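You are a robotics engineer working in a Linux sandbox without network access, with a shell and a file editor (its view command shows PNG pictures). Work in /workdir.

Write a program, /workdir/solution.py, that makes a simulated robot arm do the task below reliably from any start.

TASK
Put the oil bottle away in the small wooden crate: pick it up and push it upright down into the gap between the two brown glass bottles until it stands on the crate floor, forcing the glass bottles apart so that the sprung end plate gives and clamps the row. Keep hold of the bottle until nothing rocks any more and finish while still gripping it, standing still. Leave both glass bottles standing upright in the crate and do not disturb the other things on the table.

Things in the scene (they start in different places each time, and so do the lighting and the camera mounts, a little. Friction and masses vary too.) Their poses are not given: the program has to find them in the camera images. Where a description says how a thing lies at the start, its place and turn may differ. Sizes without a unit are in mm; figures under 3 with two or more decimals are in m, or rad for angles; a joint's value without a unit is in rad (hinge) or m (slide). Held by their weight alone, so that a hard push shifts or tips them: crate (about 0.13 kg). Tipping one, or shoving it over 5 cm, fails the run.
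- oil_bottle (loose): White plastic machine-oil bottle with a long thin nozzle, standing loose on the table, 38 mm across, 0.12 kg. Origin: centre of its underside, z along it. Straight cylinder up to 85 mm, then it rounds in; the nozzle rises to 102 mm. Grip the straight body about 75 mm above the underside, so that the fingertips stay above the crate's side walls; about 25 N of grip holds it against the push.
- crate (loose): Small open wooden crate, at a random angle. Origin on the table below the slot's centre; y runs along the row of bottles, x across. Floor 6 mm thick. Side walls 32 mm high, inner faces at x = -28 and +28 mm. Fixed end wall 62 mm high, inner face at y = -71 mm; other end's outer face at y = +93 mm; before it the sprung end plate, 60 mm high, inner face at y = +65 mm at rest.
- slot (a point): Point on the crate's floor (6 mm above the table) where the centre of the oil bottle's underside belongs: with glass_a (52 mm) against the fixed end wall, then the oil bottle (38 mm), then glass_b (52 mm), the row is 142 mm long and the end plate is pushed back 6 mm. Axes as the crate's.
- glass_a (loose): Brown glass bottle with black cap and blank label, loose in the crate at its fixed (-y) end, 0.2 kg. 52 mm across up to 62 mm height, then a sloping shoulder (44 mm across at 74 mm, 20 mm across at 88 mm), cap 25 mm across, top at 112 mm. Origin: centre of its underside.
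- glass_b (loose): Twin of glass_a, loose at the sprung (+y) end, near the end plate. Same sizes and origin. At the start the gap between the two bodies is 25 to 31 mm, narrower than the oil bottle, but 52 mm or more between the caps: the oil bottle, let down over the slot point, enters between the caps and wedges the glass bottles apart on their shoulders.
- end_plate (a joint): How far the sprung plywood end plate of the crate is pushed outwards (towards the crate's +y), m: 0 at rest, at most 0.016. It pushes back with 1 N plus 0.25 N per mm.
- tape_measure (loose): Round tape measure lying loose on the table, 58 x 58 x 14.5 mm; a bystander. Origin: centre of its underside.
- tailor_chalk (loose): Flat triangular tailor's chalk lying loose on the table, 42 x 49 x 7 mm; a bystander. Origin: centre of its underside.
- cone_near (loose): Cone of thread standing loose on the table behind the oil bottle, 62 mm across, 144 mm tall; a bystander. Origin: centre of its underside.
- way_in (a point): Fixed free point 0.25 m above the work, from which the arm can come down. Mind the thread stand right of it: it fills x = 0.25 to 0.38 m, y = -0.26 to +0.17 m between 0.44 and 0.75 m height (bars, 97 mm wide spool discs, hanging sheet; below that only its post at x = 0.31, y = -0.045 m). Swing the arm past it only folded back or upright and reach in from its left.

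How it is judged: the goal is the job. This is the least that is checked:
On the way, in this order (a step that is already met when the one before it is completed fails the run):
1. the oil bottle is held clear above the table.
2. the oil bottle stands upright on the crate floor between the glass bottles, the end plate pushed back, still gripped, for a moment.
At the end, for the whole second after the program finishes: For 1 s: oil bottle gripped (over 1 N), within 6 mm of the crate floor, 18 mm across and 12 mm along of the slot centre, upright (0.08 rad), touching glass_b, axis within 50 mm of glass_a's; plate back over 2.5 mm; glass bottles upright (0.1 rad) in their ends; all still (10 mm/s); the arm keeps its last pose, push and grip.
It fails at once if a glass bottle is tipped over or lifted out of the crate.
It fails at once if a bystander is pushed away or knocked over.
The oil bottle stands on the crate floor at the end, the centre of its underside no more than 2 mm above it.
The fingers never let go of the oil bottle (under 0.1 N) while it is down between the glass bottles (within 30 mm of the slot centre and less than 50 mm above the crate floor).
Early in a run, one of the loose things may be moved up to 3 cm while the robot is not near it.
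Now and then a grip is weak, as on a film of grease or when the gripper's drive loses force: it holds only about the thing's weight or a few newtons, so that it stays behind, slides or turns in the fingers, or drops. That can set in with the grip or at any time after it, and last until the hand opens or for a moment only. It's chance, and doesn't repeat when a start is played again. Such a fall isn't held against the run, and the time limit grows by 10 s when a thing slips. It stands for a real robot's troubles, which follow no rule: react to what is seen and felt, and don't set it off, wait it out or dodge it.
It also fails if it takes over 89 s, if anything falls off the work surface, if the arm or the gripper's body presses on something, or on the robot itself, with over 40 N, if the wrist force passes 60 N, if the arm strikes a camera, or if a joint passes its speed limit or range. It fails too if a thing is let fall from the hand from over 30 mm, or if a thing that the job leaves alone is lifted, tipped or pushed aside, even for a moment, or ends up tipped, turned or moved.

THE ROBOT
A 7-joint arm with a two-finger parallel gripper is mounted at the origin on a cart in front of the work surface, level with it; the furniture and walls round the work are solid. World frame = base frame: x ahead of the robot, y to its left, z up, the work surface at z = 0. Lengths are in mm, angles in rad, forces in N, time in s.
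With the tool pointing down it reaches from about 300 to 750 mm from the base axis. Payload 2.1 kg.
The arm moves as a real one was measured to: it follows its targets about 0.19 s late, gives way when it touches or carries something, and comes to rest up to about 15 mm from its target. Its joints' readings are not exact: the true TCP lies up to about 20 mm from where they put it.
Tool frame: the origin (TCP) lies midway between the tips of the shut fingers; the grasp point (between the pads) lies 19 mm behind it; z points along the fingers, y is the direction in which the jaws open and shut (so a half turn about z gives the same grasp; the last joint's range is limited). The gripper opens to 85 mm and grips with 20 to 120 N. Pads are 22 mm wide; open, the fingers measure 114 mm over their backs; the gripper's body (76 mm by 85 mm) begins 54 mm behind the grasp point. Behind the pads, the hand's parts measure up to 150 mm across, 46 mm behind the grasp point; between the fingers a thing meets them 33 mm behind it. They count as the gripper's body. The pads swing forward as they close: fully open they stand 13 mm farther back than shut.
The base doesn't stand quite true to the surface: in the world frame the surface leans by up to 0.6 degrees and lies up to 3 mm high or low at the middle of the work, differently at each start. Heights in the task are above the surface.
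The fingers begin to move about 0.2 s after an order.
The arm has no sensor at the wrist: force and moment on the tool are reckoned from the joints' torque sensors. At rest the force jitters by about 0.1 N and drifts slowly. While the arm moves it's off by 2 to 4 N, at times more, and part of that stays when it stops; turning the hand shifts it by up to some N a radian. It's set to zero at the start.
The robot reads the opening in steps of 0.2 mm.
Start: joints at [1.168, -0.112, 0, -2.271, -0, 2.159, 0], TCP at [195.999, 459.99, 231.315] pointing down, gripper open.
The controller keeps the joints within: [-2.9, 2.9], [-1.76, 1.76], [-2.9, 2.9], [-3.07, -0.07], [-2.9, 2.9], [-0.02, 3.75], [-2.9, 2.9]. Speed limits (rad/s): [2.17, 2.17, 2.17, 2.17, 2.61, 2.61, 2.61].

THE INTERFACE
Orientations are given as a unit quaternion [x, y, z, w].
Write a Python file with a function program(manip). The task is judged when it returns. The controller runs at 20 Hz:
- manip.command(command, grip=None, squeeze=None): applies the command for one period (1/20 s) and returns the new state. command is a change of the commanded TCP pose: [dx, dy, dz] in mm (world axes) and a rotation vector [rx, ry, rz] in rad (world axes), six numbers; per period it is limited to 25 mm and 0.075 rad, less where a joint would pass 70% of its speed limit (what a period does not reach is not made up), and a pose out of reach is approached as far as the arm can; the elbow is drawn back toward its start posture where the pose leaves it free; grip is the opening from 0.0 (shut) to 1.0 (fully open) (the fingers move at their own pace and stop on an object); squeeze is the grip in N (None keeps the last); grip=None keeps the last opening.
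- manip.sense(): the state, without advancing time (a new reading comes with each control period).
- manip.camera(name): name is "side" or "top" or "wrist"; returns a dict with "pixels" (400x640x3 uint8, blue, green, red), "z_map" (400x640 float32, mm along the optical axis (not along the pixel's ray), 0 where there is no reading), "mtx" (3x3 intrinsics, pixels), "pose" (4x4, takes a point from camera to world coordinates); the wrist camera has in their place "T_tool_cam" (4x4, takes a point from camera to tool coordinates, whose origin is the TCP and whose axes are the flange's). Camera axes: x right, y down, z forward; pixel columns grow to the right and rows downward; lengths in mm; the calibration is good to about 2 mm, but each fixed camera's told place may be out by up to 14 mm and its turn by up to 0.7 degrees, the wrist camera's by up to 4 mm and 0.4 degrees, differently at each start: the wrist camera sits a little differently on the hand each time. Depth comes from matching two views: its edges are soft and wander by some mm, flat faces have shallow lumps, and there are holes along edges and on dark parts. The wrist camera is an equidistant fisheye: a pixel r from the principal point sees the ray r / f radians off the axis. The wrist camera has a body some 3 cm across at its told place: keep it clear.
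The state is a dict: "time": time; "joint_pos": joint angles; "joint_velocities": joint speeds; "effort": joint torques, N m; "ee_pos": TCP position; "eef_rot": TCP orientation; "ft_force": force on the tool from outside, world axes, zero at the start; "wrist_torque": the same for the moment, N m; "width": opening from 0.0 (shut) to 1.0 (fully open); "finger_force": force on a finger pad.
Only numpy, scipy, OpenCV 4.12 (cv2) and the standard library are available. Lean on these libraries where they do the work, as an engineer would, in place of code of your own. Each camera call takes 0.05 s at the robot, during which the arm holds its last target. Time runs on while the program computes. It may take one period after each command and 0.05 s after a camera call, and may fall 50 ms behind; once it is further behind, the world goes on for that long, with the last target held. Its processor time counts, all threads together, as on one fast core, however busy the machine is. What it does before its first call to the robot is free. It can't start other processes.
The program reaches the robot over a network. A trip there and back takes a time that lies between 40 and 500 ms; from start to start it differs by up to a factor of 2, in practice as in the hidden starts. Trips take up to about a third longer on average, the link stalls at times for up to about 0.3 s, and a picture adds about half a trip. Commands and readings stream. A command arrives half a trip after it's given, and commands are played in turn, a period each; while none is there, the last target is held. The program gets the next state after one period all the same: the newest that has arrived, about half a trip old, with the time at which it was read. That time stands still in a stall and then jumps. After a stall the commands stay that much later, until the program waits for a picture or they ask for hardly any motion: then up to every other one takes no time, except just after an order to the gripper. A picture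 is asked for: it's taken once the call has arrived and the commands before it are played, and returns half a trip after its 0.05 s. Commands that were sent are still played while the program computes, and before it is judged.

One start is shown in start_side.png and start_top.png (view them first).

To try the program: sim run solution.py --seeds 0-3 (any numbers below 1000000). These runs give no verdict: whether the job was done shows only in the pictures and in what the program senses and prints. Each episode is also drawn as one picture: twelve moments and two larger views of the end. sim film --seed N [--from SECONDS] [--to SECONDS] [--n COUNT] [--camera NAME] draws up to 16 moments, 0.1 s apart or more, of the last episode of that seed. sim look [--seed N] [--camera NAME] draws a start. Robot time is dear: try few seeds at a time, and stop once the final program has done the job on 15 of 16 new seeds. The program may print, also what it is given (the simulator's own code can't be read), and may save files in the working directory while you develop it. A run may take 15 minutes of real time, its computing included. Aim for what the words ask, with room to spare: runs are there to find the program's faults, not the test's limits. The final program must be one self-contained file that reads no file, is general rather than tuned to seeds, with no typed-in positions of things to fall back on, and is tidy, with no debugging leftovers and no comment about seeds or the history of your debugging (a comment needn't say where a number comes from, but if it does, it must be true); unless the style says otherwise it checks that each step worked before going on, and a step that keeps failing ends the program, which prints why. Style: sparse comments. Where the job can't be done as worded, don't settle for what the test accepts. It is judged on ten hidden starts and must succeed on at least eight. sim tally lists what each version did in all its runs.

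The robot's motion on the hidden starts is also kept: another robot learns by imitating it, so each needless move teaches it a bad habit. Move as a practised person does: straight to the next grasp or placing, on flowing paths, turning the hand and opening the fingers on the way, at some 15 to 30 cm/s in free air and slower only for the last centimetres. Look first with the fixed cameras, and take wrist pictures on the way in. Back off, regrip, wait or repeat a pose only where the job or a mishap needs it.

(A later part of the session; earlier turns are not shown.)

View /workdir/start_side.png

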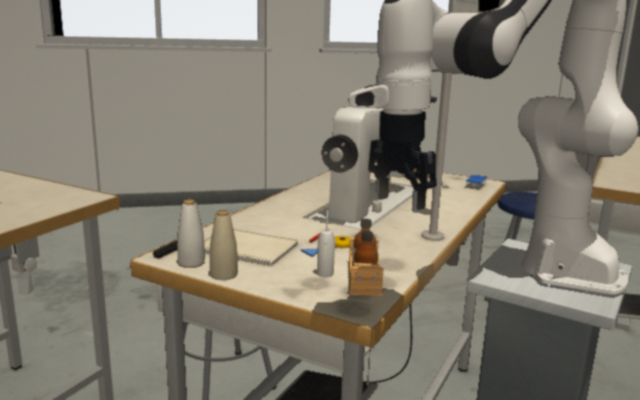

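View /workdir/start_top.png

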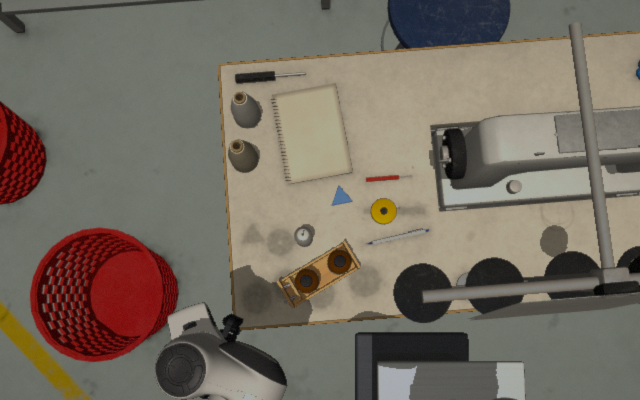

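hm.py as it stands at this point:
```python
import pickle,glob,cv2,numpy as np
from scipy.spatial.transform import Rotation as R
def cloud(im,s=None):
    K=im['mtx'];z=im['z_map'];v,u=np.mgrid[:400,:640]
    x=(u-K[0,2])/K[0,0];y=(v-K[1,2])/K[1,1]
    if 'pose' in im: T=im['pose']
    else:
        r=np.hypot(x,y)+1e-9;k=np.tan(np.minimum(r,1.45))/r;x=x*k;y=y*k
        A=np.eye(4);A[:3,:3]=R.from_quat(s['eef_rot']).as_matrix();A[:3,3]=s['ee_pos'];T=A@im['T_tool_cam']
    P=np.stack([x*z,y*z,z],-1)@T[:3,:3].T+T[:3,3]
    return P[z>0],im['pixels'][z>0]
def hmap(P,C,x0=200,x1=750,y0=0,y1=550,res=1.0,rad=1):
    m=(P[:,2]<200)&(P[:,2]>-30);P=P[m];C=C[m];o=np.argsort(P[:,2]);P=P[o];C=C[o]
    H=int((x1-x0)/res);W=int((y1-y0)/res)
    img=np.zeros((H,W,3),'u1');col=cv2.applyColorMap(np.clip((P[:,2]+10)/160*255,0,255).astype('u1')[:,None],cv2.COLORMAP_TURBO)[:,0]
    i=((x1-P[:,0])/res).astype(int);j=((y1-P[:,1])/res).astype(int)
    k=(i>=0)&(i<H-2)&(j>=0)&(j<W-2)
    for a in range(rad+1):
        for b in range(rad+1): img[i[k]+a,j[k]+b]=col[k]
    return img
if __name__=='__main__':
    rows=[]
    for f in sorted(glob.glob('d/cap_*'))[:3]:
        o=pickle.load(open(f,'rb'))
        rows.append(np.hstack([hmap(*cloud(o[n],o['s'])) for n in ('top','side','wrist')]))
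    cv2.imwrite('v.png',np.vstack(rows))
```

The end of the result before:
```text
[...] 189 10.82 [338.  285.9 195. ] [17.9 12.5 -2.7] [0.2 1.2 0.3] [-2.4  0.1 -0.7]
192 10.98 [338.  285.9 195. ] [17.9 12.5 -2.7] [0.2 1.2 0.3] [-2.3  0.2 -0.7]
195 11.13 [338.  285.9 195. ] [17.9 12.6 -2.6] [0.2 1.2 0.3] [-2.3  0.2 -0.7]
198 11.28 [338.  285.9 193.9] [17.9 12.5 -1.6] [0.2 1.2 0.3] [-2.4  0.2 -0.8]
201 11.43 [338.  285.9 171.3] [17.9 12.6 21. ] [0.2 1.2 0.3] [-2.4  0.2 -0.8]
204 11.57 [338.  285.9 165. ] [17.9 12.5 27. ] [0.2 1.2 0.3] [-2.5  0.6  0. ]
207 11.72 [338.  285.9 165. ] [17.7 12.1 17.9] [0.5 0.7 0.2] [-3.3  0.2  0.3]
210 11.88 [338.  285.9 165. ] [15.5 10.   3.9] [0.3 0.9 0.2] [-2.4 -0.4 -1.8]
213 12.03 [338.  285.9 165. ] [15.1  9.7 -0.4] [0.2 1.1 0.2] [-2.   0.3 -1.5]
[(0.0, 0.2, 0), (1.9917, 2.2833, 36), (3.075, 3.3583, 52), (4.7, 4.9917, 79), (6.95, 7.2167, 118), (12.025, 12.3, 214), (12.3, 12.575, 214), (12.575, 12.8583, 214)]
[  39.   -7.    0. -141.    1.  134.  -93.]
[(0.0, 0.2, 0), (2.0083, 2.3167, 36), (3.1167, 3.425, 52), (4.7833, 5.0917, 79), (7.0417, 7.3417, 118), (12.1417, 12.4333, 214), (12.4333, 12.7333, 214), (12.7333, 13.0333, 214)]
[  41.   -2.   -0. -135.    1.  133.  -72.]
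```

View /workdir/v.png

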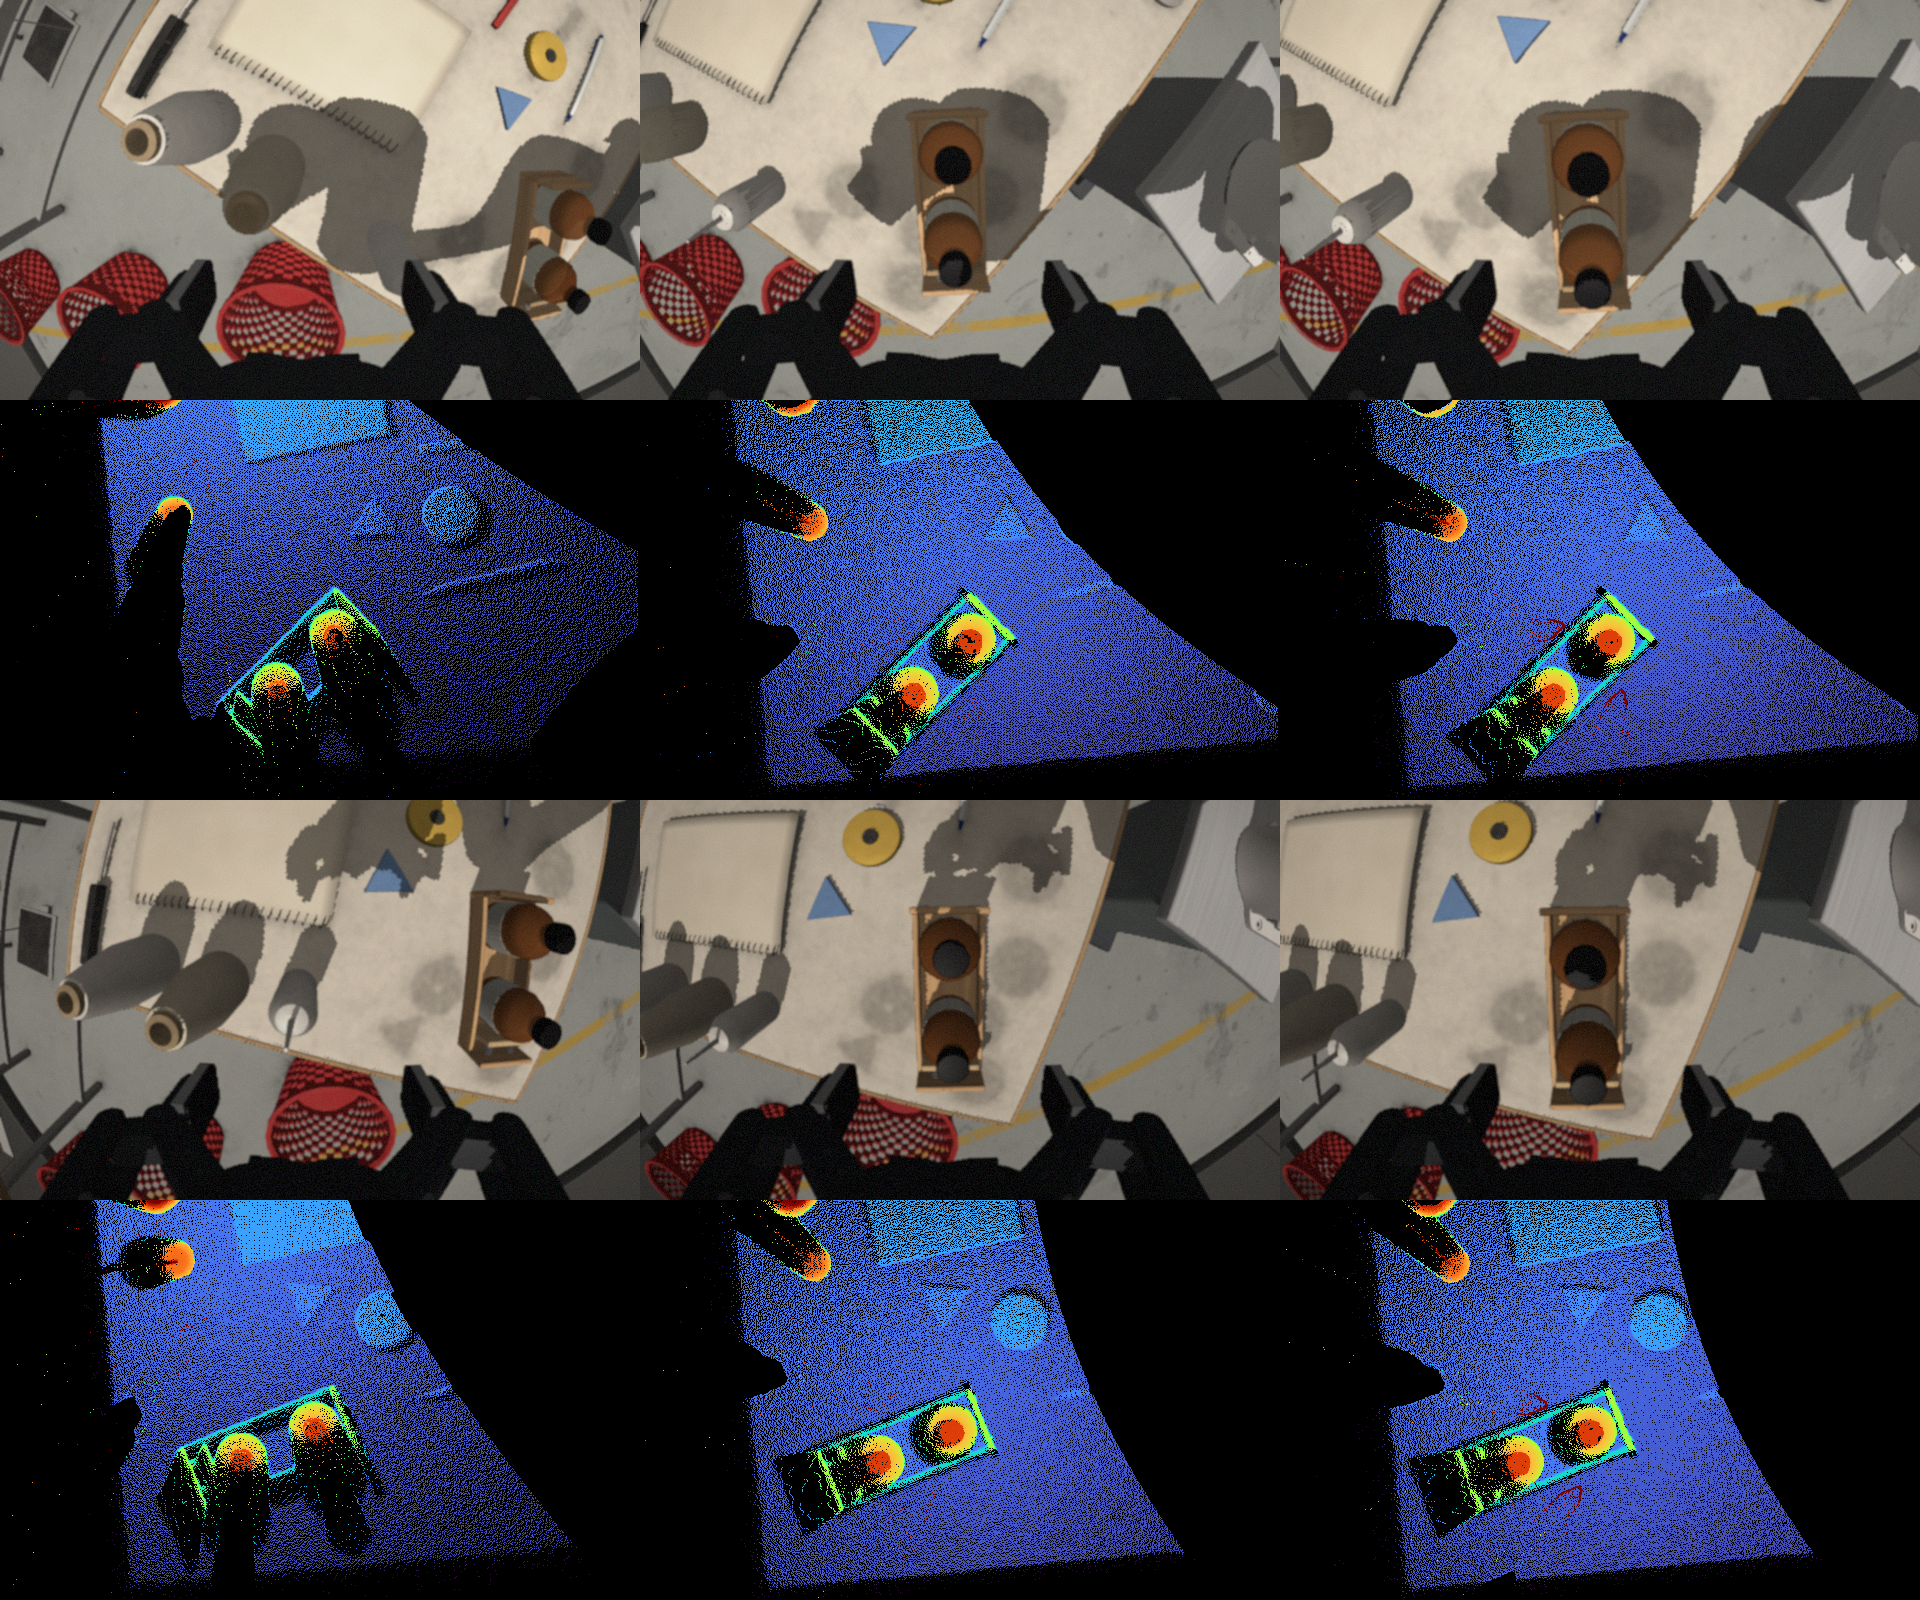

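```bash
cd /workdir; cat > kin.py <<'E'
import numpy as np
from scipy.spatial.transform import Rotation as R
DH=[(0,333,0),(0,0,-1),(0,316,1),(82.5,0,1),(-82.5,384,-1),(0,0,1),(88,0,1)]
def fk(q):
    T=np.eye(4);ax=[];o=[]
    for (a,d,al),t in zip(DH,q):
        ca,sa=(1,0) if al==0 else (0,al);c,s=np.cos(t),np.sin(t)
        T=T@np.array([[c,-s,0,a],[s*ca,c*ca,-sa,-d*sa],[s*sa,c*sa,ca,d*ca],[0,0,0,1]])
        ax.append(T[:3,2]);o.append(T[:3,3])
    return T,np.array(ax),np.array(o)
E
cat > a2.py <<'E'
from hm import *
from kin import *
np.set_printoptions(precision=1,suppress=True,linewidth=200)
f=sorted(glob.glob('d/ex1_*'))[1]
log,pics=pickle.load(open(f,'rb'))
for i in (0,50,150):
    s=log[i][2];T,_,_=fk(s['joint_pos']);print(T[:3,:3].T@(s['ee_pos']-T[:3,3]),(R.from_matrix(T[:3,:3]).inv()*R.from_quat(s['eef_rot'])).as_rotvec()*57.3)
s=log[0][2];T,_,_=fk(s['joint_pos']);off=T[:3,:3].T@(s['ee_pos']-T[:3,3]);Ro=R.from_matrix(T[:3,:3]).inv()*R.from_quat(s['eef_rot'])
def ik(p,r,q):
    for k in range(6):
        T,ax,o=fk(q);x=T[:3,3]+T[:3,:3]@off
        J=np.vstack([np.cross(ax,x-o).T,ax.T]);J[:,2]=0
        q=q+np.linalg.pinv(J)@np.r_[p-x,(r*(R.from_matrix(T[:3,:3])*Ro).inv()).as_rotvec()]
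    return q
T=pics[0][2]['ee_pos'].copy();r=R.from_quat(pics[0][2]['eef_rot']);q=pics[0][2]['joint_pos']
for i,(c,g,s) in enumerate(log):
    T+=c[:3];r=R.from_rotvec(c[3:])*r;q=ik(T,r,q)
    if i%3==0:print(i,'%.2f'%s['time'],s['ee_pos']-T,(s['joint_pos']-q)*1000,s['joint_velocities']*1000,s['ft_force'])
# profiles
from scipy.optimize import least_squares
w=[p for p in pics if p[0]=='wrist']
img=np.zeros((800,1600,3),'u1')
for col,k in enumerate((1,2,3)):
    P,C=cloud(w[k][1],w[k][3])
    m=(P[:,0]>260)&(P[:,0]<540)&(P[:,1]>100)&(P[:,1]<460)&(abs(P[:,2])<40)
    Q=P[m];A=np.c_[Q[:,:2],np.ones(len(Q))];kk=np.ones(len(Q),bool)
    for t in (15,8,5,4,3,2,2):
        c=np.linalg.lstsq(A[kk],Q[kk,2],rcond=None)[0];rr=Q[:,2]-A@c;kk=abs(rr)<t
    print('plane',c[:2]*57.3,c[2]+c[:2]@[400,300],rr[kk].std())
    n=np.r_[-c[:2],1];n/=np.linalg.norm(n);Rr=R.align_vectors([[0,0,1]],[n])[0];o=np.r_[500,400,c@[500,400,1]]
    P=Rr.apply(P-o)+[500,400,0]
    c0=np.array([545,415.]) if 'x' and np.hypot(*(w[1][3]['ee_pos'][:2]-[545,415]))<20 else np.array([464,425.])
    m=(np.hypot(*(P[:,:2]-c0).T)<40)&(P[:,2]>20)&(P[:,2]<80)
    x=least_squares(lambda x:np.hypot(*(P[m,:2]-x).T)-19,c0,loss='cauchy').x;print('%.1f %.1f'%tuple(x))
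    rad=np.hypot(*(P[:,:2]-x).T);m=(rad<60)&(P[:,2]<190)&(P[:,2]>-5)
    img[(780-P[m,2]*4).astype(int),(col*400+rad[m]*4).astype(int)]=255
for z in range(0,190,10): img[780-z*4,::8]=(0,0,255);cv2.putText(img,str(z),(1250,780-z*4),0,.4,(0,255,0))
for c in range(3): img[::4,c*400+76]=(0,255,0)
cv2.imwrite('v.png',img)
E
python3 a2.py
```

View /workdir/v.png

```text
[ -0.   -0.  280.4] [ 0.  0. -0.]
[  0.   -0.  280.4] [0. 0. 0.]
[  0.   -0.  280.4] [0. 0. 0.]
0 0.27 [-0.1 -0.   0. ] [ 0.1 -0.1 -0.  -0.1  0.  -0.   0.3] [-1.1  0.1  1.4  1.6  0.2  2.  -1.3] [ 0.  -0.1  0. ]
3 0.42 [-4.   0.5  0.5] [ 7.8 -3.8 -0.  -3.  -0.  -0.8 16.9] [-0.9 -1.9  1.8 -1.6  0.5  0.8 -0.3] [ 0.1 -0.1 -0. ]
6 0.56 [-18.7   2.4   2.3] [ 36.  -18.6  -0.  -14.9  -0.1  -3.6  78.3] [ 2.9  2.3 -1.8  2.3  0.4 -1.7 -1.1] [ 0.  -0.1  0.1]
9 0.71 [-46.    5.7   5.7] [ 88.6 -50.1  -2.  -42.   -0.3  -7.8 192.3] [-11.1  -0.3 -36.1  -2.8   0.6   1.2 -94.8] [-0.3  0.7  0. ]
12 0.87 [-78.7   7.5  10.6] [ 155.1 -101.7  -14.1  -90.4   -0.5  -10.9  316.4] [ -79.7   21.5 -124.2   18.9   -0.9    1.9 -441.2] [-2.6 -0.   0. ]
15 1.01 [-109.     8.1   16. ] [ 220.6 -164.9  -38.1 -155.6   -0.6   -8.8  424. ] [-172.3  139.7 -213.9  136.5    0.5    1.  -800.5] [-2.1 -0.6  0.9]
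18 1.16 [-127.7    7.8   20.4] [ 269.5 -222.3  -74.1 -224.8   -0.6    3.6  481.5] [ -260.7   302.   -258.6   288.3    -0.3    20.  -1123.1] [-2.3 -1.5  1.7]
21 1.31 [-132.6    6.    22.5] [ 294.5 -261.9 -112.2 -286.2   -0.5   27.   483.7] [ -347.4   460.   -237.7   464.9     1.     -0.4 -1327.8] [-1.9  0.5  0.7]
24 1.47 [-120.3    2.4   22.2] [ 288.5 -269.7 -143.2 -318.4    3.2   54.9  422.3] [ -417.7   586.9  -146.5   624.7    75.1    -2.5 -1386.5] [ 0.3 -0.7 -1. ]
27 1.61 [-102.     0.5   20. ] [ 263.9 -254.7 -156.9 -322.7   17.5   82.2  341.5] [ -447.5   645.4   -47.6   717.5   112.2     0.5 -1292.9] [ 0.1 -0.2  0.3]
30 1.77 [-69.1  -2.5  14.5] [ 216.3 -198.6 -158.6 -270.5   33.5   94.4  219.4] [ -386.3   623.3    -1.4   744.7    88.7  -125.2 -1034.5] [-1.  -0.  -2.3]
33 1.91 [-39.5  -6.8   8.9] [ 175.2 -134.1 -157.5 -193.7   43.3   79.2  115.9] [-303.9  515.9   31.3  663.8   48.6 -174.9 -739.5] [-0.1  0.4  0.5]
36 2.36 [ 1.8 -5.  -0.3] [ 104.8  -17.1 -127.5  -36.7   47.5   34.4  -17.3] [-15.7  44.6  33.7  74.2  -0.3 -26.5 -23.1] [-1.5  0.   0.9]
39 2.50 [ 1.6 -3.1  0.3] [ 104.3  -14.7 -124.7  -31.3   47.5   31.7  -18.5] [  1.4  -2.1  13.9  13.1   2.7 -11.8  -4.3] [-0.9 -0.2 -0.1]
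42 2.66 [ 1.3 -2.3  0.9] [ 103.9  -14.7 -123.2  -29.7   47.5   30.4  -18.5] [-12.2   1.4  19.4   4.    0.7  -1.5   0.2] [-0.6 -0.2 -0.3]
45 2.82 [ 1.  -1.8  0.9] [  99.7  -14.8 -118.1  -29.5   47.5   30.4  -18.5] [-35.3   2.1  41.9  -1.5  -0.7   0.2   1.6] [-0.1 -0.3  0.1]
48 2.96 [ 0.8 -1.6  0.7] [  94.3  -14.7 -112.2  -29.4   47.5   30.4  -18.5] [-38.4  -0.1  42.5   2.7   0.   -1.3  -2.6] [-0.1 -0.1 -0.3]
51 3.12 [ 0.6 -1.3  0.6] [  88.4  -14.8 -105.6  -29.2   47.5   30.4  -18.5] [-37.6  -0.8  40.9   3.   -0.   -1.6   1.1] [ 0.2 -0.5 -0.1]
54 3.57 [ 0.2 -0.4  3.6] [ 76.7 -17.6 -92.5 -25.   47.5  23.9 -18.5] [-6.7 -3.5  6.2  0.4  0.4  0.1  0.7] [ 0.9 -0.8  0.3]
57 3.73 [ 0.1 -0.4 15.5] [ 76.2 -29.2 -91.8 -11.8  47.5  -1.  -18.6] [-9.8  1.5 10.3  2.1  0.2  0.2  3.5] [ 0.9 -0.8  0.4]
60 3.88 [-0.2 -0.1 26.7] [ 73.7 -40.8 -88.7   0.2  47.5 -25.3 -18.5] [-23.9  21.5  27.2  -1.2  -1.3  -2.4  -1.6] [ 0.9 -0.5  1.4]
63 4.03 [-1.4 -0.7 24.1] [ 69.6 -36.  -84.    3.1  47.5 -31.7 -18.5] [-29.9  91.1  32.6  -1.2   0.5   0.4   1.9] [ 1.3 -0.1  2. ]
66 4.17 [-2.9 -1.9 12.8] [ 65.1 -19.2 -79.2   3.1  47.5 -29.4 -18.5] [-31.9 118.3  32.9  -0.6   0.5  54.3   0.3] [ 0.6 -0.3  2.7]
69 4.33 [-2.9 -1.8  3.4] [ 60.9  -4.4 -74.6   3.1  47.5 -20.6 -18.5] [-23.4  56.2  26.2  -0.7  -0.   33.5  -0.6] [2.3 0.5 2.2]
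72 4.48 [-3.1 -1.7  1.5] [ 57.6  -1.5 -70.8   3.1  47.5 -18.9 -18.5] [-21.7  -2.1  22.8   0.4  -0.7   6.4  -2.1] [2.8 0.9 3.6]
75 4.62 [-3.2 -1.3  1.5] [ 54.8  -1.4 -67.6   3.1  47.5 -18.2 -18.5] [-20.1  -3.6  24.   -0.5   0.5   3.8   1. ] [2.8 0.9 3.5]
78 4.78 [-3.3 -1.1  1.4] [ 51.7  -1.5 -64.1   3.1  47.5 -18.  -18.5] [-17.    0.5  20.1   0.6  -4.   -1.1   2. ] [3.1 0.8 3.4]
81 5.23 [-0.6  0.4  0.7] [ 44.6   9.  -56.9  18.3  44.8 -22.8 -19.3] [-2.5  0.9  3.6  0.7  1.3  1.4 -0.4] [3.2 0.8 3.4]
84 5.39 [14.5  8.3 -2.3] [ 40.1  64.5 -56.5  98.1  44.6 -47.1 -23.6] [-4.3 -2.1  6.3  0.6 -2.5 -1.2  0.2] [3.1 0.8 3.5]
87 5.53 [44.1 24.1 -8.4] [ 30.  168.7 -54.9 242.   43.5 -86.5 -32.7] [ -5.7  -4.2  13.5 -15.2  -7.1  16.    2.8] [3.2 0.9 3.6]
90 5.69 [ 78.1  42.8 -17.5] [  16.4  285.1  -51.5  384.4   41.8 -111.5  -46.2] [   0.9 -216.1   33.4 -364.1  -16.1  143.9    2.7] [4.5 1.9 2.5]
93 5.83 [101.4  55.5 -24.4] [   0.8  361.7  -44.8  457.3   38.8 -109.3  -61.5] [   1.4 -531.3   60.8 -757.7  -26.9  212.6   13. ] [3.2 1.6 1.8]
96 5.99 [ 99.4  54.9 -23.2] [-11.6 353.4 -33.5 421.1  33.1 -85.6 -65.9] [   29.   -811.3    68.  -1027.9   -38.4   183.9    91.8] [ 1.7  2.2 -0. ]
99 6.12 [ 79.9  45.8 -16.6] [-12.8 289.7 -25.2 333.5  28.  -65.9 -58.9] [   62.   -892.1    60.7 -1042.9   -34.1   126.5   121.7] [1.6 1.9 0. ]
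102 6.28 [42.4 27.1 -6.6] [ -4.9 165.4 -16.1 191.1  23.7 -50.3 -41.9] [  51.7 -764.9   52.4 -839.2  -19.9   74.9  100.9] [ 2.1 -0.4 -1.2]
105 6.44 [14.6 11.2 -0.2] [  0.6  67.5 -10.2  85.1  21.7 -40.  -30.2] [  15.  -453.1   21.2 -488.    -8.2   56.3   40.4] [ 0.5  0.5 -0.3]
108 6.58 [4.  3.4 1.9] [  1.3  24.4  -8.8  38.4  21.1 -32.3 -27.5] [  -0.5 -166.3   -0.2 -189.3    0.4   46.8    1.8] [-0.3  0.3 -0.9]
111 6.73 [1.3 1.1 1.5] [  1.3  13.6  -8.8  24.1  21.1 -26.9 -27.3] [ -1.   -4.6  -1.6 -27.   -1.9  27.5   0.4] [ 0.4  1.1 -0.9]
114 6.89 [1.  0.8 0.8] [  1.3  13.5  -8.8  22.1  21.1 -24.8 -27.3] [-0.7 -0.6  1.9  0.6  0.2  1.1 -0.9] [ 0.8  1.2 -0.4]
117 7.04 [1.1 0.9 0.8] [  1.3  13.6  -8.8  22.1  21.1 -24.6 -27.3] [ 0.4 -3.8  0.2  1.9  3.3  4.1  2.5] [ 0.6  1.2 -0.3]
120 7.49 [-0.4  0.9  0.8] [  3.3  10.3  -8.8  18.3  21.1 -24.  -25.3] [ 3.1  1.3  0.6 -1.5 -1.6  1.2 -0.5] [ 0.5  1.3 -0.3]
123 7.63 [-1.9  0.9  0.8] [  5.3   7.1  -8.8  14.5  21.1 -23.5 -23.3] [-0.3  0.9 -1.1 -0.7  0.2 -0.6  0.2] [ 0.4  1.3 -0.4]
126 7.78 [-1.8  1.   0.9] [  5.3   7.1  -8.8  14.5  21.1 -22.8 -23.3] [ 0.2  1.2  1.1  0.2 -1.3  6.4 -1.6] [ 0.2  1.3 -0.5]
129 7.93 [-1.6  1.1  1. ] [  5.3   7.1  -8.8  14.5  21.1 -22.  -23.3] [-0.4 -1.4 -1.1 -1.   1.3  1.3  1.8] [ 0.2  1.1 -0.6]
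132 8.08 [-1.5  1.2  1. ] [  5.3   7.1  -8.8  14.5  21.1 -21.8 -23.3] [ 0.8 -2.4  0.6  0.5  0.3 -0.1  0. ] [ 0.2  1.1 -0.5]
135 8.23 [-2.2  1.2  1. ] [  6.1   5.7  -8.8  12.9  21.1 -21.6 -22.5] [ 1.7 -0.6  0.7 -0.3  1.3  0.5  2.3] [ 0.2  1.1 -0.5]
138 8.39 [-4.4  1.2  1. ] [  9.1   0.9  -8.8   7.2  21.1 -20.8 -19.5] [-1.9 -0.7 -0.5  2.  -0.5 -1.4  0.3] [ 0.2  1.1 -0.5]
141 8.53 [-4.5  1.2  1. ] [  9.2   0.6  -8.8   7.   21.1 -20.5 -19.4] [-2.7  0.7 -0.2 -0.8  1.8  6.1  1.4] [ 0.1  1.  -0.5]
144 8.69 [-4.2  1.3  1.1] [  9.1   0.6  -8.8   7.   20.9 -19.4 -19.3] [-1.5 -2.8  1.4 -3.  -2.6  4.8  0.5] [-0.1  0.7 -0.6]
147 8.84 [-4.   1.3  1.1] [  8.8   0.6  -8.8   7.   20.8 -19.1 -19.4] [ 0.7  0.1  0.1  1.7 -0.2 -1.1  0.7] [ 0.   0.6 -0.6]
150 8.99 [-3.7  1.2  1.1] [  8.3   1.1  -8.8   7.5  20.8 -19.2 -19.6] [ 1.6  2.9 -0.3 -0.6  0.2  0.4 -1.3] [ 0.1  0.7 -0.7]
153 9.13 [0.8 1.2 1.1] [  2.3  10.8  -8.8  18.9  20.8 -20.8 -25.6] [ 0.7  2.8  0.7 -1.3 -2.   1.6 -2.9] [ 0.   0.7 -0.7]
156 9.28 [2.1 1.1 1.1] [  0.6  13.5  -8.8  22.   20.8 -21.2 -27.2] [ 0.9 -1.5  1.9  0.5 -0.   1.7  0.9] [ 0.1  0.6 -0.8]
159 9.43 [2.1 1.2 1.1] [  0.6  13.5  -8.8  22.   20.8 -21.2 -27.3] [-0.9 -0.6  1.5  1.4 -0.1 -3.4 -1.2] [ 0.1  0.7 -0.7]
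162 9.59 [1.9 1.1 1. ] [  0.6  13.5  -8.6  21.7  20.8 -21.2 -27.3] [-0.   0.6 -0.9 -4.8 -0.7  0.2 -0. ] [-0.1  0.5 -0.5]
165 9.74 [1.8 1.1 0.9] [  0.6  13.5  -8.5  21.4  20.8 -21.2 -27.3] [ 2.1  3.3 -2.   1.8 -0.5 -0.2  0.7] [ 0.1  0.5 -0.4]
168 9.88 [ 1.8 -0.9  0.9] [ -2.4   9.8  -8.5  17.1  20.8 -20.6 -30.3] [-1.2 -0.1  1.5 -1.2  2.7  2.9  1.2] [-0.   0.6 -0.4]
171 10.03 [ 1.7 -2.9  0.8] [ -5.5   6.   -8.4  12.7  20.8 -20.  -33.3] [-0.7  0.5  2.6  1.3  0.5 -1.5 -0.1] [-0.   0.6 -0.3]
174 10.19 [ 1.3 -2.5  0.8] [ -5.5   6.   -7.2  12.6  20.8 -20.  -32.1] [-1.3 -1.6 20.5  1.6 -1.7  0.2 20.1] [ 0.2 -0.  -0.7]
177 10.34 [ 0.3 -1.3  0.8] [ -5.4   6.   -4.   12.7  20.8 -20.  -29.1] [ 1.3  2.  17.2 -1.4  1.2 -0.7 15.1] [ 0.5 -0.2 -0.9]
180 10.48 [-0.  -0.9  0.8] [ -5.5   6.   -2.9  12.7  20.8 -20.  -28. ] [-0.6  1.8 -2.3 -0.5 -0.1 -0.6  1.4] [ 0.5 -0.6 -1.1]
183 10.64 [-0.  -0.   0.8] [ -4.2   7.6  -2.9  14.5  20.8 -20.3 -26.7] [-0.2 -0.7  2.5 -1.4 -0.  -1.8  1.5] [ 0.5 -0.6 -0.9]
186 10.78 [-0.   3.   0.8] [  0.4  13.3  -2.9  21.1  20.8 -21.2 -22.1] [ 0.4  0.6  1.9 -0.  -1.7  1.8 -0.6] [ 0.6 -0.5 -0.9]
189 10.93 [-0.   3.1  0.8] [  0.6  13.5  -2.8  21.4  20.8 -21.3 -21.9] [-3.4 -1.9 -0.4 -1.1 -1.6 -0.3 -1. ] [ 0.6 -0.7 -1. ]
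192 11.08 [-0.   3.1  0.9] [  0.6  13.5  -2.9  21.5  20.8 -21.2 -21.9] [ 0.7  0.2  2.8 -3.6 -2.6  0.6  0.9] [ 0.6 -0.7 -0.9]
195 11.23 [-0.   3.1  0.8] [  0.6  13.5  -2.9  21.4  20.8 -21.2 -21.9] [-0.2 -0.2 -3.9 -1.6  1.2 -0.1 -0.1] [ 0.6 -0.6 -1. ]
198 11.39 [-0.   3.1  1.9] [  0.6  12.   -2.9  22.7  20.8 -24.  -21.9] [ 1.1 -1.   1.4  1.5 -1.  -3.   2.4] [ 0.6 -0.7 -0.9]
201 11.53 [-0.   3.1 24.6] [  0.6 -23.4  -2.9  46.8  20.8 -83.5 -21.9] [-3.4  3.  -1.9  2.6  2.5  0.6  0. ] [ 0.6 -0.7 -0.9]
204 11.69 [-0.2  3.  30.3] [  0.6 -33.9  -2.9  51.3  20.8 -98.2 -21.9] [ -1.1  -3.2  -0.4 -49.8   2.2  82.3  -2.1] [ 0.8 -0.7 -0.2]
207 11.83 [-0.4  2.6 22.1] [  0.6 -28.8  -2.8  31.4  20.8 -64.4 -21.9] [  -0.5   99.7    1.1 -193.    -1.   326.7   -1.7] [1.3 0.1 2.3]
210 11.98 [-2.4  0.6  6.9] [  0.6 -10.1  -2.8  10.5  20.8 -29.2 -21.9] [  0.3 114.9   0.8 -65.8   0.8 120.9   0.1] [0.8 0.6 1.5]
213 12.14 [-2.8  0.1  1.4] [  0.6   0.3  -2.9   8.   20.8 -21.1 -21.9] [-2.6 16.7  1.9  1.4  0.8  8.3 -0. ] [1.6 0.2 0.7]
plane [1.6 0.4] 6.943426197537085 0.7474631438921289
561.8 425.7
plane [1.6 0.3] 6.774842547069347 0.7186723218501054
562.0 425.3
plane [1.5 0.6] 8.464696243722795 0.7472013115747912
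538.9 400.8
```

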